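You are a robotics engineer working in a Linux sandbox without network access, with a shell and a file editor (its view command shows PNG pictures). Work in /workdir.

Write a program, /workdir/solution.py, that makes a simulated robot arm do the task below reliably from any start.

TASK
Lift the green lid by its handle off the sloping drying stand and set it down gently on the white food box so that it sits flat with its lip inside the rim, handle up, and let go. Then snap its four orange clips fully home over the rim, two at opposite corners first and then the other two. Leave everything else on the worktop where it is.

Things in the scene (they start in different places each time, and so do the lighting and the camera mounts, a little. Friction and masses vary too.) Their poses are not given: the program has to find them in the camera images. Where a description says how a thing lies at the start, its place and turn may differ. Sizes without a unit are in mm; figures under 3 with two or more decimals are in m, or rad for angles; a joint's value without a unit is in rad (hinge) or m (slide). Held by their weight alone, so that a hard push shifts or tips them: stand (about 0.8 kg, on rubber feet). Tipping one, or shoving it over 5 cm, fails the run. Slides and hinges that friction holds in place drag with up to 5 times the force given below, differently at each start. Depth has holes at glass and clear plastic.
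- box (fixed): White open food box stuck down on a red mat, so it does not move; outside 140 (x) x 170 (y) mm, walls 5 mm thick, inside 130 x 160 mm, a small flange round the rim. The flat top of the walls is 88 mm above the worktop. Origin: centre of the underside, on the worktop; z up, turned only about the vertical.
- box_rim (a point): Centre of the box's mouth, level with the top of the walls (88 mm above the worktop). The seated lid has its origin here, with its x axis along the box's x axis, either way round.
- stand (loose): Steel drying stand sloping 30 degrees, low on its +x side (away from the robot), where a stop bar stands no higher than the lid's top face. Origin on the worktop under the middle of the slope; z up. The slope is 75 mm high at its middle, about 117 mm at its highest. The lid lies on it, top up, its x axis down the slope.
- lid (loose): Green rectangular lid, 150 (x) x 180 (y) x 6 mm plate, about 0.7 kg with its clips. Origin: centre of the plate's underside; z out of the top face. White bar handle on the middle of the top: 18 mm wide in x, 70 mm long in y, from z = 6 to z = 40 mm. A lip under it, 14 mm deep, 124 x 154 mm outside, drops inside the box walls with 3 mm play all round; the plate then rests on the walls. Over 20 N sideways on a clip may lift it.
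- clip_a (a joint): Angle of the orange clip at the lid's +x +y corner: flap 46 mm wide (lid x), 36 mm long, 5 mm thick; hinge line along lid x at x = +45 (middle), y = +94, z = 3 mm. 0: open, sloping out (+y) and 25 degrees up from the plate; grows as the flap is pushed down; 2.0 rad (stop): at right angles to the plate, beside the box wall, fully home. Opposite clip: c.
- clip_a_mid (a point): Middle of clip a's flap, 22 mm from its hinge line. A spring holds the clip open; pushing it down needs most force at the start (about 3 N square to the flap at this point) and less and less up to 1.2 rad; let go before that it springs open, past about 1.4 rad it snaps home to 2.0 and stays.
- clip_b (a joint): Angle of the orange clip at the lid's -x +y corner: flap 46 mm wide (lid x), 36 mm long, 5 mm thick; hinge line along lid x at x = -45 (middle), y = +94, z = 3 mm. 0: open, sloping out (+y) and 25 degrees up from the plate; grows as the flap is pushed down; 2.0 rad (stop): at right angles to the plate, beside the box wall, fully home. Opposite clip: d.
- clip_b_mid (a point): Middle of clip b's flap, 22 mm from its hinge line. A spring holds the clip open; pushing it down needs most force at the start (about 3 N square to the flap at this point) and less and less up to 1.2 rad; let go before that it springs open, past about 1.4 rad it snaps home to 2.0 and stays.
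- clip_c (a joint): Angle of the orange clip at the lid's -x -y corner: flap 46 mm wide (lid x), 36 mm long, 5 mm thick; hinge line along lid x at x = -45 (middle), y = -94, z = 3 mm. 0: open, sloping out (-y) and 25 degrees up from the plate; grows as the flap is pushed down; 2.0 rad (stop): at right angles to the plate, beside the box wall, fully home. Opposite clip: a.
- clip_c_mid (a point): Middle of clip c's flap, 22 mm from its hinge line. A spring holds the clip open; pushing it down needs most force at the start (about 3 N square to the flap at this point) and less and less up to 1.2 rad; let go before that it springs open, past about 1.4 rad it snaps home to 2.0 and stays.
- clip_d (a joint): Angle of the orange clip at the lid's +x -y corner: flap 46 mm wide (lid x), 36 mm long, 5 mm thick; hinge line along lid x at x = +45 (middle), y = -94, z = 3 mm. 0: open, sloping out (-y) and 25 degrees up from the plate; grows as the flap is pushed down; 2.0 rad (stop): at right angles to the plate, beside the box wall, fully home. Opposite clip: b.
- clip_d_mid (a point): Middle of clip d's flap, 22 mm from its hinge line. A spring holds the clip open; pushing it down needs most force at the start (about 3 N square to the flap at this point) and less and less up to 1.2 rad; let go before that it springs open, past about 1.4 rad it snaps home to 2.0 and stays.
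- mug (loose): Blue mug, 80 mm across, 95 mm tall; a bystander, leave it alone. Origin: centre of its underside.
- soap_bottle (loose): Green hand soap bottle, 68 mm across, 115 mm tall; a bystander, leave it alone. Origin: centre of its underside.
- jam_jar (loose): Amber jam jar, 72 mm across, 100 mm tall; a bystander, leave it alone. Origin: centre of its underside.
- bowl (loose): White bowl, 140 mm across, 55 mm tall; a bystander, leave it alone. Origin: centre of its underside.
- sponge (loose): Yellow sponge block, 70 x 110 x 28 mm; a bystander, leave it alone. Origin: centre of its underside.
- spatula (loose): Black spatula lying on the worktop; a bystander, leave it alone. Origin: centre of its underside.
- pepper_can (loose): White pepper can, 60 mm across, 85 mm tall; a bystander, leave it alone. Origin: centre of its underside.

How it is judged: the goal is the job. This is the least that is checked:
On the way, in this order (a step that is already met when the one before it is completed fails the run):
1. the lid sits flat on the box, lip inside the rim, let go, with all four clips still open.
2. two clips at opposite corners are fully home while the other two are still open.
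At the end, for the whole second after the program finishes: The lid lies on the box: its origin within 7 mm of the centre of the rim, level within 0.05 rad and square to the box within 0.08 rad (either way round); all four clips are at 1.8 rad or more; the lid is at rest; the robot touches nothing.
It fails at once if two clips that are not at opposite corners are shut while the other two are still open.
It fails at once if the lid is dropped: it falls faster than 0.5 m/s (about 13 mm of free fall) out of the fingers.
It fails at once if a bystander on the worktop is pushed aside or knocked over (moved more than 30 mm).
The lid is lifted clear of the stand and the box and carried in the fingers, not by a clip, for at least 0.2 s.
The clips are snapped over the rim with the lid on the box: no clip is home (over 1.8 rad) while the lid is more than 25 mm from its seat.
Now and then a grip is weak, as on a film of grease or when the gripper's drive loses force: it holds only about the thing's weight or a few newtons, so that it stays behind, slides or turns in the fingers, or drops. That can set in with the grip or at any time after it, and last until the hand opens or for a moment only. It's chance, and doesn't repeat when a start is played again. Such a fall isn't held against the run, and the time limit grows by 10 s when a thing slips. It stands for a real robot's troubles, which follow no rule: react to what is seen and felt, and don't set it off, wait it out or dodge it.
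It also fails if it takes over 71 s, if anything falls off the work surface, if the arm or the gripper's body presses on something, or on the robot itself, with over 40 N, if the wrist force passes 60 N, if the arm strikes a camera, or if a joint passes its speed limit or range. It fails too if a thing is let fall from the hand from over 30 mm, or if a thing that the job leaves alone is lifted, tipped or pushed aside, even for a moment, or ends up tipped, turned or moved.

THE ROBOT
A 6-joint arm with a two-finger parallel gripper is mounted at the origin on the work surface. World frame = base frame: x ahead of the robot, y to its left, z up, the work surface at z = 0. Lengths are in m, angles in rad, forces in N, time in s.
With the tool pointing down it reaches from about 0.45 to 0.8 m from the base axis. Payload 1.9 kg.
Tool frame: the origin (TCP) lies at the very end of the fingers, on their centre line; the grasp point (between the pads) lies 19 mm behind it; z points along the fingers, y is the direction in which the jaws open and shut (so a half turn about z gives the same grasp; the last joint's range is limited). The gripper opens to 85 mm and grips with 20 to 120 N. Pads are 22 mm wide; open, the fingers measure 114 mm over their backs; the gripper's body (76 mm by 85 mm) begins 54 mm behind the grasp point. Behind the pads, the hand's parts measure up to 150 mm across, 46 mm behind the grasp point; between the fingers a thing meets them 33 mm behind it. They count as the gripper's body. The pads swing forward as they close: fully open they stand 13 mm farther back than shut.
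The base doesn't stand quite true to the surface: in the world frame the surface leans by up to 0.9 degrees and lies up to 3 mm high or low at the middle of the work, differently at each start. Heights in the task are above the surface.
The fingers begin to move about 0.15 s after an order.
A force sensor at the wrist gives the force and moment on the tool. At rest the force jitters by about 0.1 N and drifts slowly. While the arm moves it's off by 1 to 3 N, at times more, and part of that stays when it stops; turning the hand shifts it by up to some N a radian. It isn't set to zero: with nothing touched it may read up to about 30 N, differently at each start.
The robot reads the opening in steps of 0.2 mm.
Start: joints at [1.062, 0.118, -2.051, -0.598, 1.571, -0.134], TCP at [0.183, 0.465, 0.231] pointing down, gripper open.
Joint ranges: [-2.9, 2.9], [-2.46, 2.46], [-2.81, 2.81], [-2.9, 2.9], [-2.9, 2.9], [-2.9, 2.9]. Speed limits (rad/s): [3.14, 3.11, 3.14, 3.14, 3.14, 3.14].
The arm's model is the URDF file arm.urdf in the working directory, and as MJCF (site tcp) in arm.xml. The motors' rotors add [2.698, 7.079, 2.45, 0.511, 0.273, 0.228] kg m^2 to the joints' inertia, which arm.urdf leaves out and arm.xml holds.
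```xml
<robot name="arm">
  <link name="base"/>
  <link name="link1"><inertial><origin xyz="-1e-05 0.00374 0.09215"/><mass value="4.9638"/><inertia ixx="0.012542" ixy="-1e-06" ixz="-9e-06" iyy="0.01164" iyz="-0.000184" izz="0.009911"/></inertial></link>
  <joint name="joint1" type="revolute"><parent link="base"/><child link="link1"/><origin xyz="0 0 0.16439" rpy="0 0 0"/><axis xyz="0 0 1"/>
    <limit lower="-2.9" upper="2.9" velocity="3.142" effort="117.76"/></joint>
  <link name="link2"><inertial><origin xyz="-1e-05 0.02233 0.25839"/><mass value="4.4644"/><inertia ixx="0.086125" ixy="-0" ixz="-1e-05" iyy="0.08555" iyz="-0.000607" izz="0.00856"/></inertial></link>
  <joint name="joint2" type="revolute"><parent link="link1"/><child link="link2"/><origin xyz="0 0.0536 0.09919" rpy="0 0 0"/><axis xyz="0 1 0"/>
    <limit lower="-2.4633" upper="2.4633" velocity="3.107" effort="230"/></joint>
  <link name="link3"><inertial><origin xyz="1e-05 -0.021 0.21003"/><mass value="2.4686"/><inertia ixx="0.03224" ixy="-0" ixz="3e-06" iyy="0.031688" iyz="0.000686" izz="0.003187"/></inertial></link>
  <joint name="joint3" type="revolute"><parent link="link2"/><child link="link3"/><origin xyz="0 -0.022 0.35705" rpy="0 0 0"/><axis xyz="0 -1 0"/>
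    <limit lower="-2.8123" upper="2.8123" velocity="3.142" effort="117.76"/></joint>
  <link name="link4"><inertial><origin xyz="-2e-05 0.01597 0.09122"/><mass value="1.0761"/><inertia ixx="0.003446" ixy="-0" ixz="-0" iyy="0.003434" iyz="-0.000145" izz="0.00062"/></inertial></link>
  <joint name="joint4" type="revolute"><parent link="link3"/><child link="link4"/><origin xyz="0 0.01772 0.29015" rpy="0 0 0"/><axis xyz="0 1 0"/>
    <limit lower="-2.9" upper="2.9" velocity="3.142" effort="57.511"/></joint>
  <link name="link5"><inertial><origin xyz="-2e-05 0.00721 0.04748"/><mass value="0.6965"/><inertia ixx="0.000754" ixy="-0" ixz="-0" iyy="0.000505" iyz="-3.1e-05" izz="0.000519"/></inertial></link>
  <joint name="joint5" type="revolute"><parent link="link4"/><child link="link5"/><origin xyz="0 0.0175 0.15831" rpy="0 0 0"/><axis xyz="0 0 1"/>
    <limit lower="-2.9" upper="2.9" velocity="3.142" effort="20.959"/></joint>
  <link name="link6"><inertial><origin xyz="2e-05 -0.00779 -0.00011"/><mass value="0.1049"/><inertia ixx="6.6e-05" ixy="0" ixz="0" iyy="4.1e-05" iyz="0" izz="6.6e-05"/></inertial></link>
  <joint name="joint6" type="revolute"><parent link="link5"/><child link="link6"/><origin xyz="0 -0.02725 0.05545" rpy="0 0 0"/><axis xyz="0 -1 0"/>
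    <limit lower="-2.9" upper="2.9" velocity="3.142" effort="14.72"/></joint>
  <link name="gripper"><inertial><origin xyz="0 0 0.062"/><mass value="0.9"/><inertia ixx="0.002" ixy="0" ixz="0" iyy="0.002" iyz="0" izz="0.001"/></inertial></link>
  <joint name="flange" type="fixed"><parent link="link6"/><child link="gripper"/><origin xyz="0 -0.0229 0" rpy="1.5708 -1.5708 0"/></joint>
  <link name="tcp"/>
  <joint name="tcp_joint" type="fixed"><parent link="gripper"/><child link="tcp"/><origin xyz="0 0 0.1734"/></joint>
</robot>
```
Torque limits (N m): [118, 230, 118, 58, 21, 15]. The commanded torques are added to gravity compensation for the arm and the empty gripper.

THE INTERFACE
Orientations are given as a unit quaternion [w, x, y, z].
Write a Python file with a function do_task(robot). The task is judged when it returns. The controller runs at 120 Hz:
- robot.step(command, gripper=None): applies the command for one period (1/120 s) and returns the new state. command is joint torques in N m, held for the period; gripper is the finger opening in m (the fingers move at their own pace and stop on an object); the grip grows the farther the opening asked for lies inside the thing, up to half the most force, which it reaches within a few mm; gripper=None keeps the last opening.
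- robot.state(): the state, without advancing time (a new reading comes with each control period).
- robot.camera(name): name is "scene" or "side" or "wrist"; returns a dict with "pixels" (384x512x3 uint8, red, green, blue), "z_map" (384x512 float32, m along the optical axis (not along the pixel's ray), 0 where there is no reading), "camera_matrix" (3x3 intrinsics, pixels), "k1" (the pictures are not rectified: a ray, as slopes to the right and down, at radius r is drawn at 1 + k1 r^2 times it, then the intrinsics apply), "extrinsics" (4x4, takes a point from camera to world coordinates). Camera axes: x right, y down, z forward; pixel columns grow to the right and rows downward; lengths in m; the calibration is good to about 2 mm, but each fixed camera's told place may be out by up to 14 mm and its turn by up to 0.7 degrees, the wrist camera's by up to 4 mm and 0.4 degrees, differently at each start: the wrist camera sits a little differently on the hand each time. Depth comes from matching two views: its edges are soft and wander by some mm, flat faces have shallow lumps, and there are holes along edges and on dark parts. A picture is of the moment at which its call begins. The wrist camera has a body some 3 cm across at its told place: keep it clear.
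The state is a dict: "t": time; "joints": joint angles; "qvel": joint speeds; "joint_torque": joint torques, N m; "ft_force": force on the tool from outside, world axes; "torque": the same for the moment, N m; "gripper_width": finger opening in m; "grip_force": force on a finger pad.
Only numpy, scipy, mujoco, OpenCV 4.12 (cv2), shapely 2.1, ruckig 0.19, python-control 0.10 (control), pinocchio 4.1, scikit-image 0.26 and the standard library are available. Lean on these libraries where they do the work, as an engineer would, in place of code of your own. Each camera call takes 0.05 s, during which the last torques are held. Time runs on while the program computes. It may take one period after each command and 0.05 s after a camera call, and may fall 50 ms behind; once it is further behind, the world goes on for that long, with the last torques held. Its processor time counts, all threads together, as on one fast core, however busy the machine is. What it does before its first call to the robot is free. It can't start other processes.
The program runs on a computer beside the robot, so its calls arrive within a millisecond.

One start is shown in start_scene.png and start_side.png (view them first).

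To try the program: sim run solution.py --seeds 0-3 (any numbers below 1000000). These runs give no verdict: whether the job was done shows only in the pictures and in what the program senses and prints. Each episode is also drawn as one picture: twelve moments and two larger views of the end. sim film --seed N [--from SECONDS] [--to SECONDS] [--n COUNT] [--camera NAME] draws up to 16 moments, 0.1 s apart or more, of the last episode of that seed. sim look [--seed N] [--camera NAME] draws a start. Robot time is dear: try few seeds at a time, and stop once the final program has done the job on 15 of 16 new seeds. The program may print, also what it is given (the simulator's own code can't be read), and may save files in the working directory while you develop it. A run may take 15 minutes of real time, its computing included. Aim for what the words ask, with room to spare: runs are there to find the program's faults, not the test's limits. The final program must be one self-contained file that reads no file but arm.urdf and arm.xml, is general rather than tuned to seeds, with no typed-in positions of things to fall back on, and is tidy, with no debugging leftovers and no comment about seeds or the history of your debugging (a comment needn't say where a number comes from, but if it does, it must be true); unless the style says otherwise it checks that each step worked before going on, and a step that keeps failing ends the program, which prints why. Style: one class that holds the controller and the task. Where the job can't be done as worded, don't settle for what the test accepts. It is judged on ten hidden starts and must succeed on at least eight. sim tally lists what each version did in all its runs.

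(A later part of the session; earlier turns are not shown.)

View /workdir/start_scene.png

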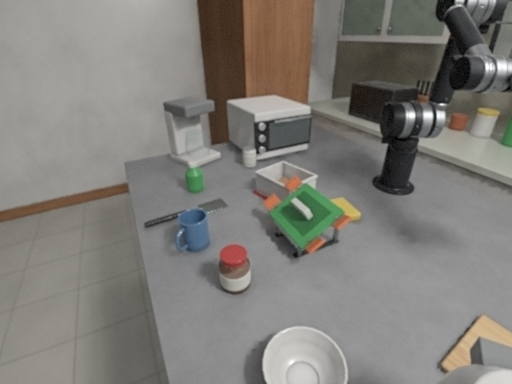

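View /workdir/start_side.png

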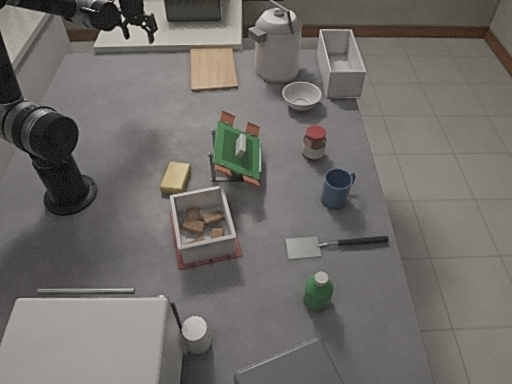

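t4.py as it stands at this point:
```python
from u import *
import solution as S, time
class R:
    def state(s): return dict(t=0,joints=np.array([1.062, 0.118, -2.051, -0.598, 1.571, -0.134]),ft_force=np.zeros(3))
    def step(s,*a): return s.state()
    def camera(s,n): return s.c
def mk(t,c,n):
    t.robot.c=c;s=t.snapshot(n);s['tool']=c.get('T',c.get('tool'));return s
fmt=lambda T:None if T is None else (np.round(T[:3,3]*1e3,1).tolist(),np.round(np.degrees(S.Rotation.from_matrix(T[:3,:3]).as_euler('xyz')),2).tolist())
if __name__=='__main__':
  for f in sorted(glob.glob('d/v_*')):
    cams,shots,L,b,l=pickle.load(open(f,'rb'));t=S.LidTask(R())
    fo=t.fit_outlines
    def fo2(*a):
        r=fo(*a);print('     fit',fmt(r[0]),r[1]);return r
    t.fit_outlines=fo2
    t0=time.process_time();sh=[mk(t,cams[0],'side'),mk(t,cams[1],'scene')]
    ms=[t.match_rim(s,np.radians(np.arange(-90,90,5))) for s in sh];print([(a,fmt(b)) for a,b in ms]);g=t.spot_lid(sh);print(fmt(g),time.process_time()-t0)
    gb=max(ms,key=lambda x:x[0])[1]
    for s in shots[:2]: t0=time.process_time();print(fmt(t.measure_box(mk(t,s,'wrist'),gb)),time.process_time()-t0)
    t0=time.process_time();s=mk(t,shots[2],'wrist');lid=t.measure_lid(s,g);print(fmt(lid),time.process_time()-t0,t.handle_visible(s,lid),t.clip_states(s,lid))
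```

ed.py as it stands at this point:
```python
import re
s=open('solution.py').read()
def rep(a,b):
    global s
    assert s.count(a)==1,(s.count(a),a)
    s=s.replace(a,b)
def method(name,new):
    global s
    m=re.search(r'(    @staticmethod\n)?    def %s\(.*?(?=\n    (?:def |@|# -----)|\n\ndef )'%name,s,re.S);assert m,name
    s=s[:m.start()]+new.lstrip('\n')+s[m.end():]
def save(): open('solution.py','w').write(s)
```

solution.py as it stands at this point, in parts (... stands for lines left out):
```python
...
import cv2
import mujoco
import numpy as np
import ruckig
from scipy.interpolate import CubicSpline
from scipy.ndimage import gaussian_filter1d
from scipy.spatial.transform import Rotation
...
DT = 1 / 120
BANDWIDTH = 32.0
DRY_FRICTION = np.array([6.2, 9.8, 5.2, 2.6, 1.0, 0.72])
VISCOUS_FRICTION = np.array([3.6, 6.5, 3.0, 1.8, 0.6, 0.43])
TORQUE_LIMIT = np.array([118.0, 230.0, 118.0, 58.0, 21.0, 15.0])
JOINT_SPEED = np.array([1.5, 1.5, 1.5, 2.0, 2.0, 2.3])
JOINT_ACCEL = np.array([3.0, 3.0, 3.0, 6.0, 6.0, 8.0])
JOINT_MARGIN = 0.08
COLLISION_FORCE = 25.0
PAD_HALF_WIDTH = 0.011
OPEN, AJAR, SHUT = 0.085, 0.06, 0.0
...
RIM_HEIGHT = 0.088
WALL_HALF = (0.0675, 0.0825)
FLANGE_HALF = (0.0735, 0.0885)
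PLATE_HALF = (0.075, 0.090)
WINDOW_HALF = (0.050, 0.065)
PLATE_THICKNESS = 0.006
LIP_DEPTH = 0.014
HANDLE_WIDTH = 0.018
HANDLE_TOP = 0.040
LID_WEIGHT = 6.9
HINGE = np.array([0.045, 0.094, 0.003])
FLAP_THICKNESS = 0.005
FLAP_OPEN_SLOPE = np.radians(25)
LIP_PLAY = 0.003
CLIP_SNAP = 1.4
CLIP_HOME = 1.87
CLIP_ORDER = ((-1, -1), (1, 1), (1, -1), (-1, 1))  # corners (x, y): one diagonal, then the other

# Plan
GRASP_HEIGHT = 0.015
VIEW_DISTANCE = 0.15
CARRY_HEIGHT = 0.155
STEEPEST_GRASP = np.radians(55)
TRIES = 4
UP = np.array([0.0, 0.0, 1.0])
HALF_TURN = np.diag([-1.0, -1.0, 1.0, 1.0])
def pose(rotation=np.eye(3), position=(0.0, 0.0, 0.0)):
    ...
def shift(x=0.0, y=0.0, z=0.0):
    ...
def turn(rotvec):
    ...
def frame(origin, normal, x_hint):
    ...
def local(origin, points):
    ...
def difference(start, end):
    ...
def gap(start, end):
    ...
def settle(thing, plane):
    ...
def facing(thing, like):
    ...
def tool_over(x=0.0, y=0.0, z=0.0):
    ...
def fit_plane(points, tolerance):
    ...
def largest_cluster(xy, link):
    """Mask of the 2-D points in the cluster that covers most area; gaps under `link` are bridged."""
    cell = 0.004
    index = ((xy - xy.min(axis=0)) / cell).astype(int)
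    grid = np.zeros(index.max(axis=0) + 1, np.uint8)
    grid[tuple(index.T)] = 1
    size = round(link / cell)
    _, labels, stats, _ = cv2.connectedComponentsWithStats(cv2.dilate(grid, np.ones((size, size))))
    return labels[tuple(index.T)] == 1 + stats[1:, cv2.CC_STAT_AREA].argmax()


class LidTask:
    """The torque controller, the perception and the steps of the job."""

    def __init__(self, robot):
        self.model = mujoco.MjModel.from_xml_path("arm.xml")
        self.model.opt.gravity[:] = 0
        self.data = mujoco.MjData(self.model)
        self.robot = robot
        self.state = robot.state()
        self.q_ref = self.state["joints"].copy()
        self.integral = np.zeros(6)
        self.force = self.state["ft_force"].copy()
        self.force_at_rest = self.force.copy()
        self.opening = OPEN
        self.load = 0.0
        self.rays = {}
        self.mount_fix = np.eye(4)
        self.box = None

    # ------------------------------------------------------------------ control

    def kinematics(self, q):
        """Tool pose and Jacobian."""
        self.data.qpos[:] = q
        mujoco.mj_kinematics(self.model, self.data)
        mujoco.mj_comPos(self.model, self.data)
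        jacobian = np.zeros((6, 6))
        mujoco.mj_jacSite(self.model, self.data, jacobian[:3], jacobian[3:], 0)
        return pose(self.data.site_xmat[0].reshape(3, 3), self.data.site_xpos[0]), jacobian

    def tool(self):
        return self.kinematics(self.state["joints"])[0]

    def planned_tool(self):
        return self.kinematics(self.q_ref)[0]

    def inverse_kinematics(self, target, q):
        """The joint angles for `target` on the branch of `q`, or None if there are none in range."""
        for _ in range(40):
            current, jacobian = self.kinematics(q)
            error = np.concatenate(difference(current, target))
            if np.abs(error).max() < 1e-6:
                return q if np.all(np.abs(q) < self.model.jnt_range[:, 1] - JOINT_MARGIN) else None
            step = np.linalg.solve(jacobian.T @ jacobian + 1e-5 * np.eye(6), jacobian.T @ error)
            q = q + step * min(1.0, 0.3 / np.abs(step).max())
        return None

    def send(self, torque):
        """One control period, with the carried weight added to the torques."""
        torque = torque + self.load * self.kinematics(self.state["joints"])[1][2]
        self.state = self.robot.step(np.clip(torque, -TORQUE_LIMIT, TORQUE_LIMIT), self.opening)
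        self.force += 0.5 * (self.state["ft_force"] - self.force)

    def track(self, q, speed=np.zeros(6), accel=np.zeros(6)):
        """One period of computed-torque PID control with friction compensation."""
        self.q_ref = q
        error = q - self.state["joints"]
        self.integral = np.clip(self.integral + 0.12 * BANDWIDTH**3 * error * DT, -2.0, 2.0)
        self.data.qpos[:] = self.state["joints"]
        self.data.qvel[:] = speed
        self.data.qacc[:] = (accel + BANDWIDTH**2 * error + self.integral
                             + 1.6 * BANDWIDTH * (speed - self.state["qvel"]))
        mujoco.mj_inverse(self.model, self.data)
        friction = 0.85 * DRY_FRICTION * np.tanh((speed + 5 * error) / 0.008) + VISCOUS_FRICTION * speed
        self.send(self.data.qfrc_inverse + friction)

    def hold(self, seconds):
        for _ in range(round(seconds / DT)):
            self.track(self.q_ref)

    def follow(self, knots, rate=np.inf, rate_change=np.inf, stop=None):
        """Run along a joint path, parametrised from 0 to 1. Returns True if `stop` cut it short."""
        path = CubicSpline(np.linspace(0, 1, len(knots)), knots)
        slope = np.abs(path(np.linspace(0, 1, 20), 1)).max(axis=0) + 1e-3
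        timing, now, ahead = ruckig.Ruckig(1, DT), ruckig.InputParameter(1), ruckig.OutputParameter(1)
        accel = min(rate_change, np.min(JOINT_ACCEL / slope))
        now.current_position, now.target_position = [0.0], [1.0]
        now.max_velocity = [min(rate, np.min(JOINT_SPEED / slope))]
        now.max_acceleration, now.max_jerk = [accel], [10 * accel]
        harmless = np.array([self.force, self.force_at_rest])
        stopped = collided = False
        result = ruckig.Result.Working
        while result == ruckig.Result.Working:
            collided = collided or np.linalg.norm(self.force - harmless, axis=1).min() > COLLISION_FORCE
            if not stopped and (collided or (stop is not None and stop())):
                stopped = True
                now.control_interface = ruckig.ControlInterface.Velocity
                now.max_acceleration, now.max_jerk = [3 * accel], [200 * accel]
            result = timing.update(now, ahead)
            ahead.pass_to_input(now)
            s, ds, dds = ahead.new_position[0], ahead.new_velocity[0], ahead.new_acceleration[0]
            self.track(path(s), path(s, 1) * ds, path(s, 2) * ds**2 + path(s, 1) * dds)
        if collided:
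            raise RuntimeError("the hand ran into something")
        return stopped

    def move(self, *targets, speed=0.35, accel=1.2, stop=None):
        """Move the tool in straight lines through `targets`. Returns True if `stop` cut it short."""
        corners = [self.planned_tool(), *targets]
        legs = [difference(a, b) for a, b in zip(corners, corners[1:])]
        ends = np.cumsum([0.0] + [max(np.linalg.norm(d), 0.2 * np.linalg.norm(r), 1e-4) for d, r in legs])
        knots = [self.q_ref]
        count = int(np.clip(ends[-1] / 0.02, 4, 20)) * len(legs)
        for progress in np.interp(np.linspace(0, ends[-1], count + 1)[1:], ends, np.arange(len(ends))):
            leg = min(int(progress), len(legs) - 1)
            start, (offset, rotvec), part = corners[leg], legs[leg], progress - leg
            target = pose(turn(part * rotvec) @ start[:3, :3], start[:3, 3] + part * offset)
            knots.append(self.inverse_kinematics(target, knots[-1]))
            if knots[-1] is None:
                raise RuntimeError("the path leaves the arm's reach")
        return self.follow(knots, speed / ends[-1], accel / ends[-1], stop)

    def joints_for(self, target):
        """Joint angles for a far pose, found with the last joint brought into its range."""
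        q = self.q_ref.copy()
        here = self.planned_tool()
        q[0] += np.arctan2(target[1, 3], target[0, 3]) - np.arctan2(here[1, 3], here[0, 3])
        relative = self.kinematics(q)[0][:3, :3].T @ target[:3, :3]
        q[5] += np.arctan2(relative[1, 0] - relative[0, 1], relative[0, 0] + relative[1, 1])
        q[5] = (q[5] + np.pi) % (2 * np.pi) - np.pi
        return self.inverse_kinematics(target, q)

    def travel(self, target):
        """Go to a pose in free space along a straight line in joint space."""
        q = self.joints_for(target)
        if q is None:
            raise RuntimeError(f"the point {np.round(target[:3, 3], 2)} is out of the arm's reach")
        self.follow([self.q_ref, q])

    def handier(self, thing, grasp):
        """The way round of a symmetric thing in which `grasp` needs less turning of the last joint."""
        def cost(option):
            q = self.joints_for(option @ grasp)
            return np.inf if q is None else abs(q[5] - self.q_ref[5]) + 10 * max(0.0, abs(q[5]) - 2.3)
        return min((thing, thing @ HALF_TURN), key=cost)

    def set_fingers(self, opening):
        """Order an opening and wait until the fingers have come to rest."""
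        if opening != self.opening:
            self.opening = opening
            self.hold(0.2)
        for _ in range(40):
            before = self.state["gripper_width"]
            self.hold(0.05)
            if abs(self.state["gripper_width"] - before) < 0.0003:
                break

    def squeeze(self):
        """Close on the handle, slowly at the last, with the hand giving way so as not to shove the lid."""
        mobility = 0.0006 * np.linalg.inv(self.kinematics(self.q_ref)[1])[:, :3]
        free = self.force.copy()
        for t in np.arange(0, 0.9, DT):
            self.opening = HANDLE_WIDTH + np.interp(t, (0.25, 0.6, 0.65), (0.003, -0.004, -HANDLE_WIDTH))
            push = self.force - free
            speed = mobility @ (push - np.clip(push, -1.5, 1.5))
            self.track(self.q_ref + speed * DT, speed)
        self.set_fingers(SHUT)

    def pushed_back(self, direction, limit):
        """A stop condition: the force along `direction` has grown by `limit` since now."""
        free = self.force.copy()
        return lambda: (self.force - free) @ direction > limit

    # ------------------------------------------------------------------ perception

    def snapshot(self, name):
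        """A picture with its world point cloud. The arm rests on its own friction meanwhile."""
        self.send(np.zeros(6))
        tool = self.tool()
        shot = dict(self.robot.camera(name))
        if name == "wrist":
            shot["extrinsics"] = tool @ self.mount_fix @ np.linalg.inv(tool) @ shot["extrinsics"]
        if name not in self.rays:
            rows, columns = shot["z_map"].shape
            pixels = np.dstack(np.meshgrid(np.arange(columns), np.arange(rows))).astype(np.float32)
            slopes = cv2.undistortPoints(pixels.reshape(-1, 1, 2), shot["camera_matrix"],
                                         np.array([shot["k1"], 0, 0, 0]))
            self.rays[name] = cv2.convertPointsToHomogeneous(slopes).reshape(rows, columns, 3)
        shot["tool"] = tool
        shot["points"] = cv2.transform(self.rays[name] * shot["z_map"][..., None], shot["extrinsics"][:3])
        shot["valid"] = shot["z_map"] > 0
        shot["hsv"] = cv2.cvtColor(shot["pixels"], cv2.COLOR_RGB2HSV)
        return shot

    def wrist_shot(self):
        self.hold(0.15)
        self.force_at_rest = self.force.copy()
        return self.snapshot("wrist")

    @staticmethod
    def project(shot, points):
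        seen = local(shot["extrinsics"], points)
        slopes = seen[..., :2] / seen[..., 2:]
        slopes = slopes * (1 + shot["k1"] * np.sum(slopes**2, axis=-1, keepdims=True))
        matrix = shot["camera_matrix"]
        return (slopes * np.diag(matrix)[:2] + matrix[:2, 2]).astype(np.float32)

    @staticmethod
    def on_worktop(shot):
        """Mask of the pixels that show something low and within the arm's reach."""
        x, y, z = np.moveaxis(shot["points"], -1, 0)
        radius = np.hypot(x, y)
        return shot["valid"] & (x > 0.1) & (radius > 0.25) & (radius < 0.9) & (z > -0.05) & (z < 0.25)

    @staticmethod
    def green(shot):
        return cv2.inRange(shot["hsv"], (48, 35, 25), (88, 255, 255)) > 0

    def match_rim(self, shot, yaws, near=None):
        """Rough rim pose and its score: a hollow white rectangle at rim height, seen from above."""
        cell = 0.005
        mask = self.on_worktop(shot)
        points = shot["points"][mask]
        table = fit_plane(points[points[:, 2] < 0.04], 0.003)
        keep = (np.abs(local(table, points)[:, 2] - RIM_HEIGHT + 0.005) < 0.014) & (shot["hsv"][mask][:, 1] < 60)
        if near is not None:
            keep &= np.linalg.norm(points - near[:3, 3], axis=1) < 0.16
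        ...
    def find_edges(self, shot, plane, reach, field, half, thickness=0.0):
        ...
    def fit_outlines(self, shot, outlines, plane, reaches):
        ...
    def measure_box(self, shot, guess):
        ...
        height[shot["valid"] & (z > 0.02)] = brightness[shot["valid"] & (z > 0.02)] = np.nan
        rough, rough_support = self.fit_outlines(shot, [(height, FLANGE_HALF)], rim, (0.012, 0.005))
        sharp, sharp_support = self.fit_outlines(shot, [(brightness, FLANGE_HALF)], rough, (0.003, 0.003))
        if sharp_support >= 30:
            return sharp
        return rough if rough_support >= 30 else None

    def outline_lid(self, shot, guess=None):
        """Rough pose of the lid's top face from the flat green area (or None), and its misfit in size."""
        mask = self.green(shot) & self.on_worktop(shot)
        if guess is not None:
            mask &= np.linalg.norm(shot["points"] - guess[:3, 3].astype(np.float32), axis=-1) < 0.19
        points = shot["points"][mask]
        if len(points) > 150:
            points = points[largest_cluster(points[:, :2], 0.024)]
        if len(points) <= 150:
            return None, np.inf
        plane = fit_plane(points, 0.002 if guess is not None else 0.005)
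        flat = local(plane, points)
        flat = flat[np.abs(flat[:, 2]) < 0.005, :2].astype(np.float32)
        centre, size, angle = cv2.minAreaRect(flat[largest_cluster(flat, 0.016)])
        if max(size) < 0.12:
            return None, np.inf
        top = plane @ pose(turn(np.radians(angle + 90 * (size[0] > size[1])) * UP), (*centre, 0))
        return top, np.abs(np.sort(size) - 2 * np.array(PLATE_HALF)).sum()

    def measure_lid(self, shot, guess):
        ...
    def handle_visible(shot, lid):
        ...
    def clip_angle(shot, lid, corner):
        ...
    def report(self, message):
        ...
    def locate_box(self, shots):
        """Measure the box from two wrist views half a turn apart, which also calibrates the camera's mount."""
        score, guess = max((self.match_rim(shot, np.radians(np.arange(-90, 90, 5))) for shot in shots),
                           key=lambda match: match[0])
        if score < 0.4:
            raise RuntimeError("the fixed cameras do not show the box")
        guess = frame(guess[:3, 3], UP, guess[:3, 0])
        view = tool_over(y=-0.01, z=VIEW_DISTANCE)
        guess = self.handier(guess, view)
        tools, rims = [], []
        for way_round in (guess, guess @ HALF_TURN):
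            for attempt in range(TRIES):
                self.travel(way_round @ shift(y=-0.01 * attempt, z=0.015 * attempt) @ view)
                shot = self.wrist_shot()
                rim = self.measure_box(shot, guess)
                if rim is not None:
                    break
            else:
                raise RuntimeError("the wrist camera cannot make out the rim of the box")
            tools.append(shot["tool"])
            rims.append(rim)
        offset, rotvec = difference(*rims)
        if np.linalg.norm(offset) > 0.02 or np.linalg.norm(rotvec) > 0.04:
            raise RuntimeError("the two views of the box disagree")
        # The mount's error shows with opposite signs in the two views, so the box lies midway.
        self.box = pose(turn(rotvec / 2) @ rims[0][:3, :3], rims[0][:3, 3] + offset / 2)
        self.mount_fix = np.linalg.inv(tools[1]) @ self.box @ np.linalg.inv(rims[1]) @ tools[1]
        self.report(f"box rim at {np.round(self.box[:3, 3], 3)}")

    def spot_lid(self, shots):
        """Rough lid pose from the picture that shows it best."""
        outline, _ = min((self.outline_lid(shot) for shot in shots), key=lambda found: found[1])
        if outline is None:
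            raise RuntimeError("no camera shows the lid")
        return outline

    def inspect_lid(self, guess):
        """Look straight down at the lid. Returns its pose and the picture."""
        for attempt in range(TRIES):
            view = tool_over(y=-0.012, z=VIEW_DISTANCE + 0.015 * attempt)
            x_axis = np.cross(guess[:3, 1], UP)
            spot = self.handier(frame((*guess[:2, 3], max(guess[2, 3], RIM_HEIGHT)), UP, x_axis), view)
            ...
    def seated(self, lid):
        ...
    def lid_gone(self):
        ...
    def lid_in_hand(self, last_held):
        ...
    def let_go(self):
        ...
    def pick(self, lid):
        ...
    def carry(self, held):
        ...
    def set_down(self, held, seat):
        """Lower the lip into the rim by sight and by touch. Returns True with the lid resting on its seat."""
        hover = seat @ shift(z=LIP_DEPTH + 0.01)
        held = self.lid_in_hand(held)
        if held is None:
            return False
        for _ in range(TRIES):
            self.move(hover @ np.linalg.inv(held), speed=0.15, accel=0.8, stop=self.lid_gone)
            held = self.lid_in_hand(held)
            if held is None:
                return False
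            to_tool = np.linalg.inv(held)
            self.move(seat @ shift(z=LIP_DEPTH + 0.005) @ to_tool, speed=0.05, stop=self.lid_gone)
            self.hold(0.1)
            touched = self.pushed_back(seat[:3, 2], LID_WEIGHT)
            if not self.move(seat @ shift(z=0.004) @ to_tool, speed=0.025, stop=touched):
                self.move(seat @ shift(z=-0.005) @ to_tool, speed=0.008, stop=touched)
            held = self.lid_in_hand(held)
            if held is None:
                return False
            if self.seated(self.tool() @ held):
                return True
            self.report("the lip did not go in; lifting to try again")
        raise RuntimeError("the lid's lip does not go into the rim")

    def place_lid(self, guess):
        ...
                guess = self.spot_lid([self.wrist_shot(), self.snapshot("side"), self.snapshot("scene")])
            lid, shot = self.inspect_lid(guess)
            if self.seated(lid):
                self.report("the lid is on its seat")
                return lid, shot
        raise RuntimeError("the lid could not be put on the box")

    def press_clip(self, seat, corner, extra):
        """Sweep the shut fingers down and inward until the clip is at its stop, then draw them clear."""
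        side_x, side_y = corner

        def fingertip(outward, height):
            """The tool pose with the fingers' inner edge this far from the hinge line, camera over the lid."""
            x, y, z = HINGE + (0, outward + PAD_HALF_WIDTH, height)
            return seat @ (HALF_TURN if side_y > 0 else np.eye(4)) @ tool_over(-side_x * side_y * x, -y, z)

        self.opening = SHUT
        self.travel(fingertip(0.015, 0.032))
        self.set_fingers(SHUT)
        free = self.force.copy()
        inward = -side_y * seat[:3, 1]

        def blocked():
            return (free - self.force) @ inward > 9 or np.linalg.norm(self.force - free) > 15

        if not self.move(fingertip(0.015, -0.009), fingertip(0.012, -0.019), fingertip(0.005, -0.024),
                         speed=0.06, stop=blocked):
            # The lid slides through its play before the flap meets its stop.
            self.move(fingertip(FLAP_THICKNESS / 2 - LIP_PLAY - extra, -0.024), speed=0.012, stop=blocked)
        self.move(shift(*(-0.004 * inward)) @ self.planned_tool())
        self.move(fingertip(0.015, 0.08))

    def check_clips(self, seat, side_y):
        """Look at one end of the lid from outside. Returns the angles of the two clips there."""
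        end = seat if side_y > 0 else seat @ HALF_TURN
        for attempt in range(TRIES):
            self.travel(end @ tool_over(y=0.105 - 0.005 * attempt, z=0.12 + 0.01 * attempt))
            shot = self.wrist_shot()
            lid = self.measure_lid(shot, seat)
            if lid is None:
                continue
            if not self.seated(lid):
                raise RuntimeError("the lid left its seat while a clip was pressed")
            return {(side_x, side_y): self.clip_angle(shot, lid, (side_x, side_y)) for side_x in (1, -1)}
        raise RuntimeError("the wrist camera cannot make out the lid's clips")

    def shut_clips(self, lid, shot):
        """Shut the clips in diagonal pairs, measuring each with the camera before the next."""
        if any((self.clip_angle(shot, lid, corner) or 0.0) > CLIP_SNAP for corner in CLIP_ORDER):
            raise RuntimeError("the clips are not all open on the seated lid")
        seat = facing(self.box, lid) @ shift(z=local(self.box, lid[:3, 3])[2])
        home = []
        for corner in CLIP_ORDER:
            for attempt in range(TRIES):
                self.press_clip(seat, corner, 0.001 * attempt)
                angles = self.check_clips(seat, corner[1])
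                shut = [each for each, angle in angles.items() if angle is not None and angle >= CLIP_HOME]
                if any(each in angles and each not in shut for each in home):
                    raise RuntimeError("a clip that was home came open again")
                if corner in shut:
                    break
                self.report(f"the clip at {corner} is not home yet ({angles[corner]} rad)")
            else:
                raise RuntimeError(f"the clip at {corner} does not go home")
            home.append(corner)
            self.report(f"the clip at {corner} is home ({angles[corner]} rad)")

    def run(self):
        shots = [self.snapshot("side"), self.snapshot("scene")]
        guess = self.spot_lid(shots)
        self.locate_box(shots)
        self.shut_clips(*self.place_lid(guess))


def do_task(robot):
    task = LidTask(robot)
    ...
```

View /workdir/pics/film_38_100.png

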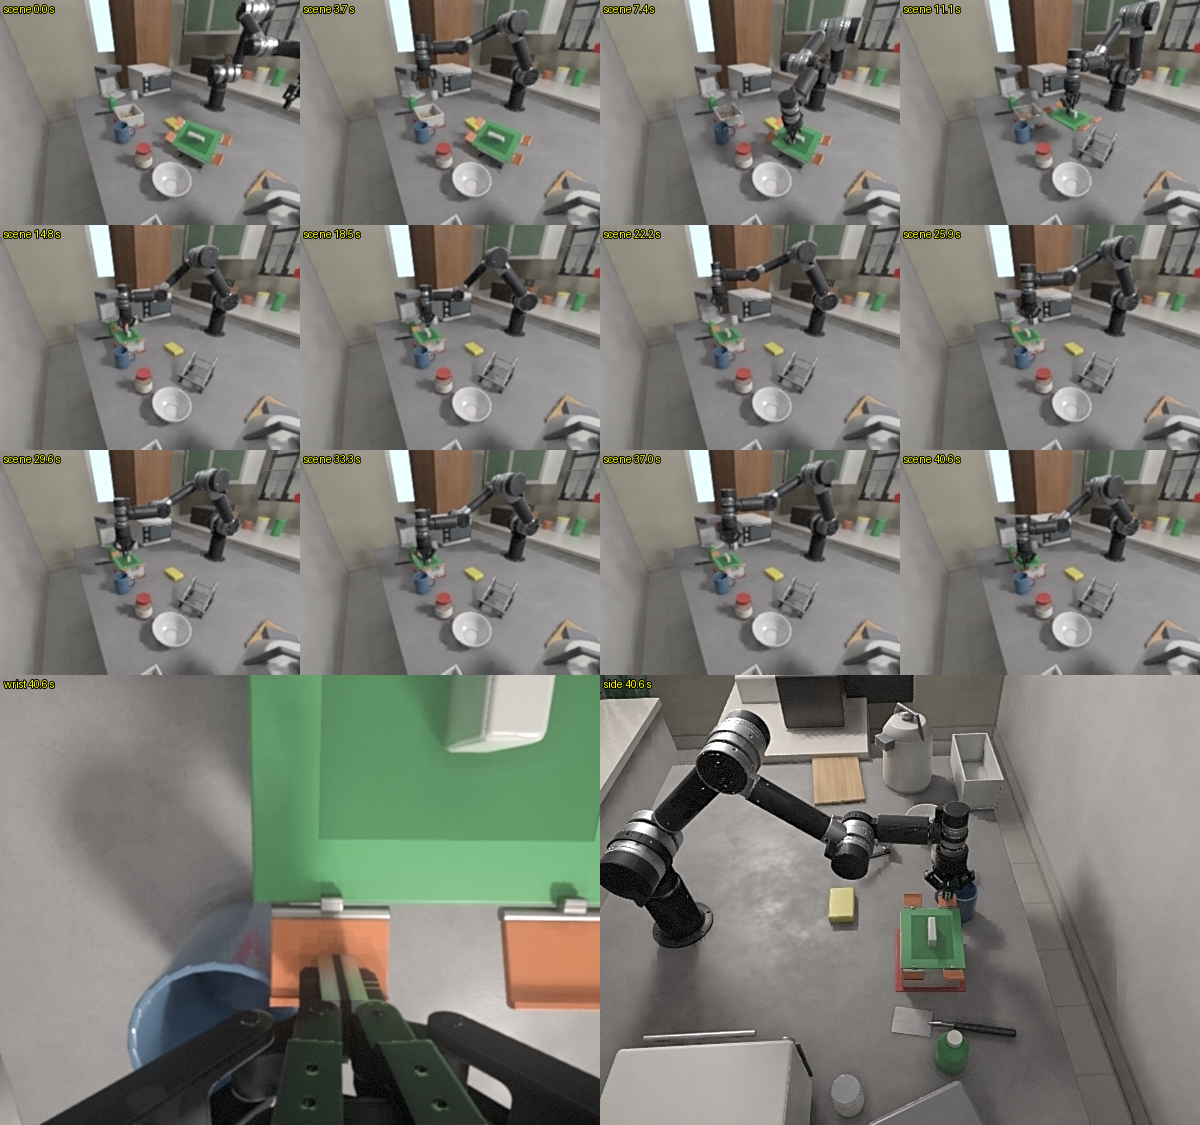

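```bash
cd /workdir; (cat solution.py devtail.py; cat <<'E'
V=True
_rep=LidTask.report
def _r(self,m):
    _rep(self,m);_L['box']=self.box
    if 'not home yet' in m and 'giving' not in m: raise RuntimeError('dev stop')
LidTask.report=_r
E
) > dev.py; sim run dev.py --seeds 100
```

```text
seed 100: ran (28.04 s, 0.16 s of it while the program computed)
  peaks (forces smoothed over 0.04 s; joint_speed as a share of its limit): {'wrist_N': 17.79, 'joint_speed': 0.73}
  printed:
    [  3.9 s] box rim at [ 0.665 -0.151  0.087]
       fix ([3.4, 0.7, -0.0], [0.09, -0.01, -0.01])
       5.2 lid/box (([-187.3, 414.2, -0.4], [0.12, 30.03, 22.56]), 'tool/lid', [-77.5, -10.6, 129.2])
       6.5 lid/box (([-187.2, 414.2, -0.4], [0.03, 30.01, 22.53]), 'tool/lid', [0.1, -0.3, 55.2])
       8.9 lid/box (([-187.9, 413.8, 12.4], [-0.25, 29.86, 22.35]), 'tool/lid', [-0.3, 0.0, 17.2])
       12.6 lid/box (([-0.7, 0.1, 68.2], [-0.01, 0.04, 0.18]), 'tool/lid', [-0.1, -0.1, 17.2])
       13.4 lid/box (([-0.1, 0.0, 24.1], [0.0, -0.02, 0.04]), 'tool/lid', [-0.1, -0.1, 17.2])
       15.2 lid/box (([0.4, -0.0, 0.3], [0.1, 0.01, 0.02]), 'tool/lid', [-0.1, -0.1, 17.2])
       17.0 lid/box (([0.3, 0.1, 0.4], [0.14, -0.02, -0.12]), 'tool/lid', [-1.6, -12.3, 150.5])
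    [ 17.0 s] the lid is on its seat
       22.4 lid/box (([1.5, 3.3, 0.2], [-0.03, -0.01, -0.55]), 'tool/lid', [-0.6, -108.6, 120.2])
    [ 22.4 s] the clip at (-1, -1) is home (1.99 rad)
       26.5 lid/box (([2.0, 2.3, 0.2], [0.1, -0.0, 0.23]), 'tool/lid', [-1.4, 103.2, 120.1])
    [ 26.5 s] the clip at (1, 1) is not home yet (-0.02 rad)
    [ 26.5 s] giving up: dev stop
    key 569849
seed 100 drawn, picture: /workdir/pics/film_39_100.png
1 run
```

```bash
cd /workdir; cat > t10.py <<'E'
from t4 import *
import matplotlib;matplotlib.use('Agg');import matplotlib.pyplot as plt
Rr=pickle.load(open('d/r_569849.pkl','rb'));s=Rr['shots'][-1];box=S.facing(Rr['box'],s['lid'])
f,a=plt.subplots(2,3,figsize=(20,12))
y,x=np.mgrid[.25:.05:-.0005,-.05:.15:.0005]
for i,s in enumerate([Rr['shots'][2],Rr['shots'][3],Rr['shots'][-1]]):
    uv=proj(s,np.dstack([x,y,x*0+.007])@box[:3,:3].T+box[:3,3]);a[0,i].imshow(cv2.remap(s['pixels'],uv[...,0],uv[...,1],1),extent=(-50,150,50,250))
    Q,ok=cloud(s);Q=S.local(box,Q[ok]);q=Q[(Q[:,2]>-.03)&(Q[:,2]<.03)&(Q[:,1]>.05)&(Q[:,0]>-.05)&(Q[:,0]<.15)&(Q[:,1]<.25)]*1e3;a[1,i].scatter(q[:,0],q[:,1],c=q[:,2],s=4,cmap='turbo',vmin=-20,vmax=20);a[1,i].axis('equal')
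    for ax in a[:,i]: ax.plot([22,68,68,22,22],[94,94,130,130,94],'r');ax.grid()
plt.tight_layout();plt.savefig('m2.png',dpi=90)
L=Rr['log'];k=(L[:,0]>23)&(L[:,0]<24.6)
P=S.local(box,np.array([fk(q)[:3,3] for q in L[k,7:13]]));F=(L[k,13:16]-L[k,13:16][0])@box[:3,:3];print(np.c_[L[k,0],P*1e3,F][60:130:3].round(1))
E
python t10.py
```

View /workdir/m2.png

```text
[[ 23.5  45.  119.8  22.1  -0.9  -3.1   0.5]
 [ 23.5  45.  119.8  20.6  -0.   -2.8   1.2]
 [ 23.6  45.1 119.8  19.2  -1.1  -1.5   3.7]
 [ 23.6  45.2 119.9  17.8  -0.2  -1.1   4. ]
 [ 23.6  45.2 119.9  16.4   0.   -1.4   3.3]
 [ 23.6  45.2 119.9  15.    0.6  -2.    2.8]
 [ 23.7  45.3 120.   13.6  -1.1  -1.5   8.1]
 [ 23.7  45.6 119.8  12.6  -3.6  -3.   17.4]
 [ 23.7  46.  119.9  11.8  -1.9  -1.7  15.5]
 [ 23.7  46.  119.7  12.   -1.1  -5.7  10.6]
 [ 23.8  46.  119.7  12.   -0.4  -7.7  13.5]
 [ 23.8  46.  120.1  12.   -1.4  -9.4  12.8]
 [ 23.8  46.  121.   12.   -2.8  -9.5  12.1]
 [ 23.8  45.9 121.9  11.9  -3.7 -10.1  12.1]
 [ 23.9  45.8 122.6  11.8  -2.  -14.3  11.6]
 [ 23.9  45.7 122.7  11.8  -2.1 -16.1  11.8]
 [ 23.9  45.7 122.7  11.8  -2.1 -15.2  12. ]
 [ 23.9  45.7 122.7  11.8  -2.  -15.2  12.2]
 [ 24.   45.7 122.7  11.8  -1.6 -15.1  12.6]
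 [ 24.   45.7 122.7  11.7  -0.7 -15.1  12.9]
 [ 24.   45.6 122.7  11.8   1.7 -15.5   9.4]
 [ 24.   45.4 123.   12.3   1.8  -7.7   3.9]
 [ 24.1  45.  123.2  13.3   1.3  -5.4   1. ]
 [ 24.1  44.6 123.3  15.3   0.7  -3.2  -0.6]]
```

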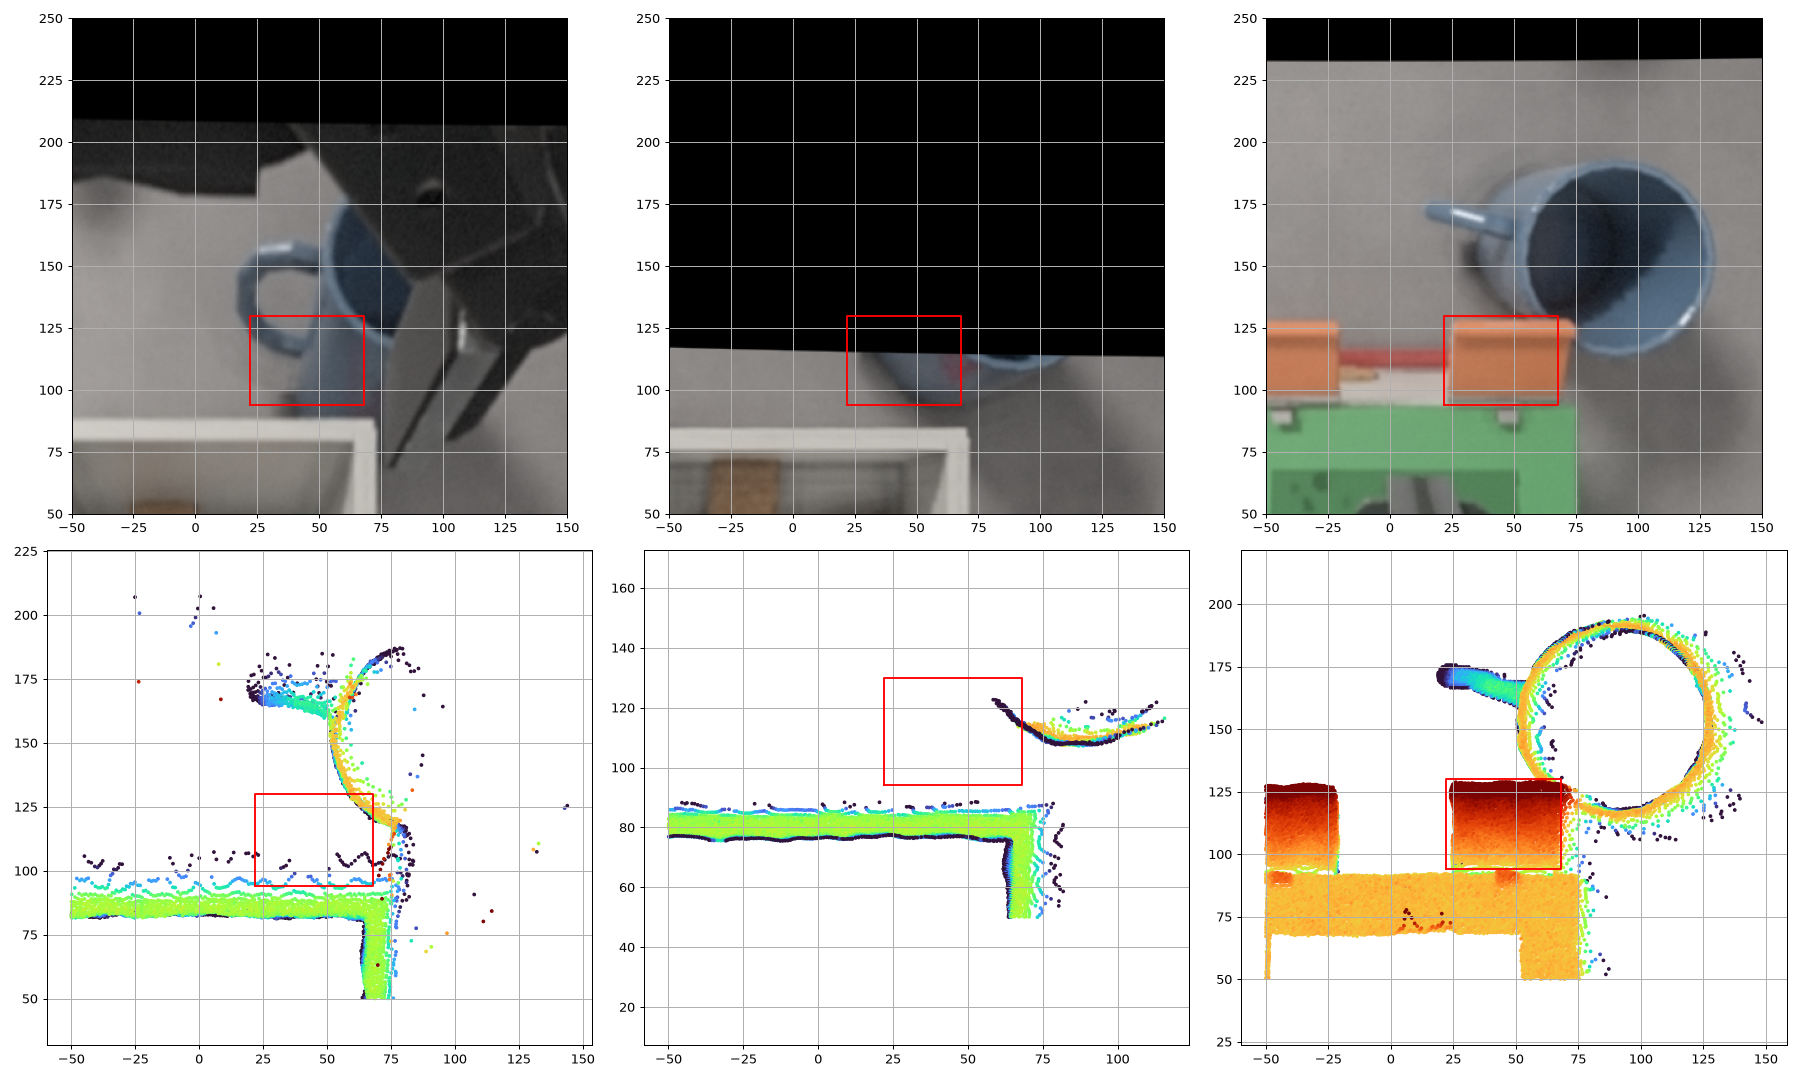

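```bash
cd /workdir; cat > e8.py <<'E'
from ed import *
rep('''FLAP_THICKNESS = 0.005
''','''FLAP_HALF_WIDTH = 0.023
FLAP_LENGTH = 0.036
FLAP_THICKNESS = 0.005
''')
rep('''CLIP_ORDER = ((-1, -1), (1, 1), (1, -1), (-1, 1))  # corners (x, y): one diagonal, then the other
''','')
rep('''        self.box = None
''','''        self.box = None
        self.neighbour = None  # nearest point of a bystander that crowds a clip's swing
''')
rep('''    def outline_lid(''','''    @staticmethod
    def room_for_clips(shot, rim):
        """The clearance of the clips' swing at the camera's end of the box, and the point (rim frame) that sets it."""
        points = local(rim, shot["points"][shot["valid"]])
        end = np.sign(local(rim, shot["extrinsics"][:3, 3])[1])
        points = points[(end * points[:, 1] > HINGE[1] + 0.008) & (np.abs(points[:, 2]) < 0.035)]
        strays = 20
        if len(points) <= strays:
            return np.inf, None
        across, outward, up = (np.column_stack([np.abs(points[:, :2]), points[:, 2]]) - HINGE).T
        clearance = np.maximum(np.abs(across) - FLAP_HALF_WIDTH, np.hypot(outward, np.minimum(up, 0)) - FLAP_LENGTH)
        nearest = np.argsort(clearance)[strays]
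        return clearance[nearest], points[nearest]

    def outline_lid(''')
rep("view = tool_over(y=-0.01, z=VIEW_DISTANCE)","view = tool_over(y=0.02, z=VIEW_DISTANCE)")
rep("        tools, rims = [], []\n","        tools, rims, rooms = [], [], []\n")
rep("            rims.append(rim)\n","            rims.append(rim)\n            rooms.append(self.room_for_clips(shot, rim))\n")
rep('''        self.report(f"box rim at {np.round(self.box[:3, 3], 3)}")
''','''        self.report(f"box rim at {np.round(self.box[:3, 3], 3)}")
        clearance, point = min(rooms, key=lambda room: room[0])
        if clearance < 0.012:
            self.neighbour = self.box[:3, :3] @ point + self.box[:3, 3]
            self.report(f"a bystander leaves one clip {1000 * clearance:.0f} mm of room to swing")

    def first_clip(self, seat):
        """The corner (signs of x, y) whose clip is to be shut first, and the lid's best place within its play."""
        if self.neighbour is None:
            return (-1, -1), seat
        x, y, _ = local(seat, self.neighbour)
        side_x, side_y = int(np.sign(x)), int(np.sign(y))
        away = -0.75 * LIP_PLAY * np.array([np.sign(x - side_x * HINGE[0]), side_y])
        return (side_x, side_y), seat @ shift(*away)
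''')
rep('''            if not self.move(seat @ shift(z=0.004) @ to_tool, speed=0.025, stop=touched):
                self.move(seat @ shift(z=-0.005) @ to_tool, speed=0.008, stop=touched)
''','''            for target, speed in ((seat @ shift(z=0.004), 0.025), (rest @ shift(z=0.004), 0.01),
                                  (rest @ shift(z=-0.005), 0.008)):
                if self.move(target @ to_tool, speed=speed, stop=touched):
                    break
''')
rep('''        hover = seat @ shift(z=LIP_DEPTH + 0.01)
''','''        hover = seat @ shift(z=LIP_DEPTH + 0.01)
        _, rest = self.first_clip(seat)
''')
method('press_clip','''
    def press_clip(self, seat, lid, corner, extra):
        """Sweep the shut fingers down and inward until the clip is at its stop. Returns False if it is obstructed."""
        side_x, side_y = corner

        def fingertip(base, outward, height):
            """The tool pose with the fingers' inner edge this far from the hinge line, camera over the lid."""
            x, y, z = HINGE + (-0.006, outward + PAD_HALF_WIDTH, height)
            return base @ (HALF_TURN if side_y > 0 else np.eye(4)) @ tool_over(-side_x * side_y * x, -y, z)

        self.opening = SHUT
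        self.travel(fingertip(lid, 0.014, 0.032))
        self.set_fingers(SHUT)
        free = self.force.copy()
        inward = -side_y * seat[:3, 1]

        def blocked():
            return (free - self.force) @ inward > 9 or np.linalg.norm(self.force - free) > 13

        if not self.move(fingertip(lid, 0.014, -0.009), fingertip(lid, 0.011, -0.019), fingertip(seat, 0.005, -0.024),
                         speed=0.05, stop=blocked):
            # The lid slides through its play before the flap meets its stop.
            self.move(fingertip(seat, FLAP_THICKNESS / 2 - LIP_PLAY - extra, -0.024), speed=0.012, stop=blocked)
        swung = local(seat, self.tool()[:3, 3])[2] < -0.012
        self.move(shift(*(-0.004 * inward if swung else 0.01 * UP)) @ self.planned_tool())
        self.move(fingertip(lid, 0.014, 0.08))
        return swung
''')
rep("Returns the angles of the two clips there.","Returns its pose and the angles of the two clips there.")
rep("            return {(side_x, side_y): self","            return lid, {(side_x, side_y): self")
method('shut_clips','''
    def shut_clips(self, lid, shot):
        """Shut the clips in diagonal pairs, measuring each with the camera before the next."""
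        seat = facing(self.box, lid) @ shift(z=local(self.box, lid[:3, 3])[2])
        (x, y), _ = self.first_clip(seat)
        order = ((x, y), (-x, -y), (-x, y), (x, -y))
        if any((self.clip_angle(shot, lid, corner) or 0.0) > CLIP_SNAP for corner in order):
            raise RuntimeError("the clips are not all open on the seated lid")
        home = []
        for corner in order:
            for attempt in range(TRIES):
                if not self.press_clip(seat, lid, corner, 0.001 * attempt) and attempt > 0:
                    raise RuntimeError(f"something stands in the swing of the clip at {corner}; it is left where it is")
                lid, angles = self.check_clips(seat, corner[1])
                shut = [each for each, angle in angles.items() if angle is not None and angle >= CLIP_HOME]
                if any(each in angles and each not in shut for each in home):
                    raise RuntimeError("a clip that was home came open again")
                if corner in shut:
                    break
                self.report(f"the clip at {corner} is not home yet ({angles[corner]} rad)")
            else:
                raise RuntimeError(f"the clip at {corner} does not go home")
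            home.append(corner)
            self.report(f"the clip at {corner} is home ({angles[corner]} rad)")
''')
save()
E
python e8.py; awk 'length>120' solution.py; (cat solution.py devtail.py; echo V=True; echo "_wrap('locate_box',lambda s,a,r:_L.update(box=s.box))") > dev.py; sim run dev.py --seeds 100;sim run dev.py --seeds 9
```

```text
seed 100: ran (27.48 s, 0.16 s of it while the program computed)
  peaks (forces smoothed over 0.04 s; joint_speed as a share of its limit): {'wrist_N': 16.29, 'joint_speed': 0.73}
  printed:
    [  3.9 s] box rim at [ 0.665 -0.151  0.087]
    [  3.9 s] a bystander leaves one clip -6 mm of room to swing
       fix ([3.2, 0.8, 0.0], [0.1, -0.03, -0.07])
       5.2 lid/box (([-187.2, 414.0, -0.2], [0.08, 29.99, 22.6]), 'tool/lid', [-77.4, -10.6, 129.3])
       6.5 lid/box (([-187.0, 413.9, -0.3], [0.1, 30.05, 22.67]), 'tool/lid', [-0.0, -0.2, 55.2])
       8.9 lid/box (([-186.8, 414.0, 14.3], [-0.05, 30.06, 22.51]), 'tool/lid', [-0.4, -0.1, 15.2])
       12.5 lid/box (([-0.8, 0.1, 68.1], [0.03, 0.02, 0.05]), 'tool/lid', [-0.1, -0.2, 15.2])
       13.3 lid/box (([-0.0, 0.1, 24.1], [0.02, -0.01, 0.03]), 'tool/lid', [-0.1, -0.2, 15.2])
       15.5 lid/box (([-1.9, -2.3, 0.5], [0.01, 0.04, -0.06]), 'tool/lid', [-0.1, -0.2, 15.1])
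       17.3 lid/box (([-1.8, -2.0, 0.4], [0.17, 0.06, 0.02]), 'tool/lid', [0.5, -9.9, 150.6])
    [ 17.3 s] the lid is on its seat
       22.6 lid/box (([-2.1, -3.1, 0.3], [-0.01, 0.04, -0.23]), 'tool/lid', [1.7, 108.4, 120.2])
    [ 22.6 s] the clip at (1, 1) is not home yet (-0.03 rad)
    [ 26.0 s] giving up: something stands in the swing of the clip at (1, 1); it is left where it is
    key 569849
seed 100 drawn, picture: /workdir/pics/film_40_100.png
1 run
seed 9: ran (41.79 s, 0.16 s of it while the program computed)
  peaks (forces smoothed over 0.04 s; joint_speed as a share of its limit): {'wrist_N': 9.06, 'joint_speed': 0.73}
  printed:
    [  3.6 s] box rim at [0.587 0.149 0.088]
    [  3.6 s] a bystander leaves one clip 4 mm of room to swing
       fix ([0.5, -1.2, 0.1], [0.05, -0.24, 0.0])
       4.8 lid/box (([105.2, 397.2, -0.4], [0.07, -29.92, 1.65]), 'tool/lid', [75.8, -22.1, 127.4])
       6.0 lid/box (([104.1, 397.1, -1.0], [0.0, -29.99, 1.62]), 'tool/lid', [1.2, 0.1, 55.1])
       8.4 lid/box (([104.4, 397.3, 13.3], [0.01, -29.94, 1.63]), 'tool/lid', [0.1, -0.1, 15.5])
       11.8 lid/box (([0.9, 0.3, 67.4], [-0.01, -0.03, 0.11]), 'tool/lid', [-0.0, -0.1, 15.5])
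       12.5 lid/box (([0.1, 0.2, 24.0], [0.01, 0.02, 0.07]), 'tool/lid', [-0.1, -0.1, 15.6])
       14.8 lid/box (([1.9, -2.4, 0.0], [0.02, 0.02, -0.03]), 'tool/lid', [-0.1, -0.1, 15.5])
       16.6 lid/box (([2.1, -2.2, 0.4], [0.05, 0.03, -0.1]), 'tool/lid', [-0.6, -8.8, 149.7])
    [ 16.6 s] the lid is on its seat
       23.2 lid/box (([2.0, -3.6, 0.2], [0.11, 0.02, -0.06]), 'tool/lid', [-2.3, 109.1, 120.1])
    [ 23.2 s] the clip at (-1, 1) is home (2.0 rad)
       28.9 lid/box (([0.4, 3.1, 0.4], [0.05, -0.01, 0.26]), 'tool/lid', [-0.8, -108.1, 120.3])
    [ 28.9 s] the clip at (1, -1) is home (2.03 rad)
       34.6 lid/box (([-0.5, -3.2, 0.3], [0.06, 0.04, -0.2]), 'tool/lid', [0.1, 108.6, 120.2])
    [ 34.6 s] the clip at (1, 1) is home (2.0 rad)
       40.2 lid/box (([0.3, 2.8, 0.3], [-0.04, -0.03, -0.23]), 'tool/lid', [0.0, -108.0, 120.2])
    [ 40.2 s] the clip at (-1, -1) is home (2.02 rad)
    [ 40.2 s] done: the lid is on and all four clips are home
    key 578256
seed 9 drawn, picture: /workdir/pics/film_41_9.png
1 run
```

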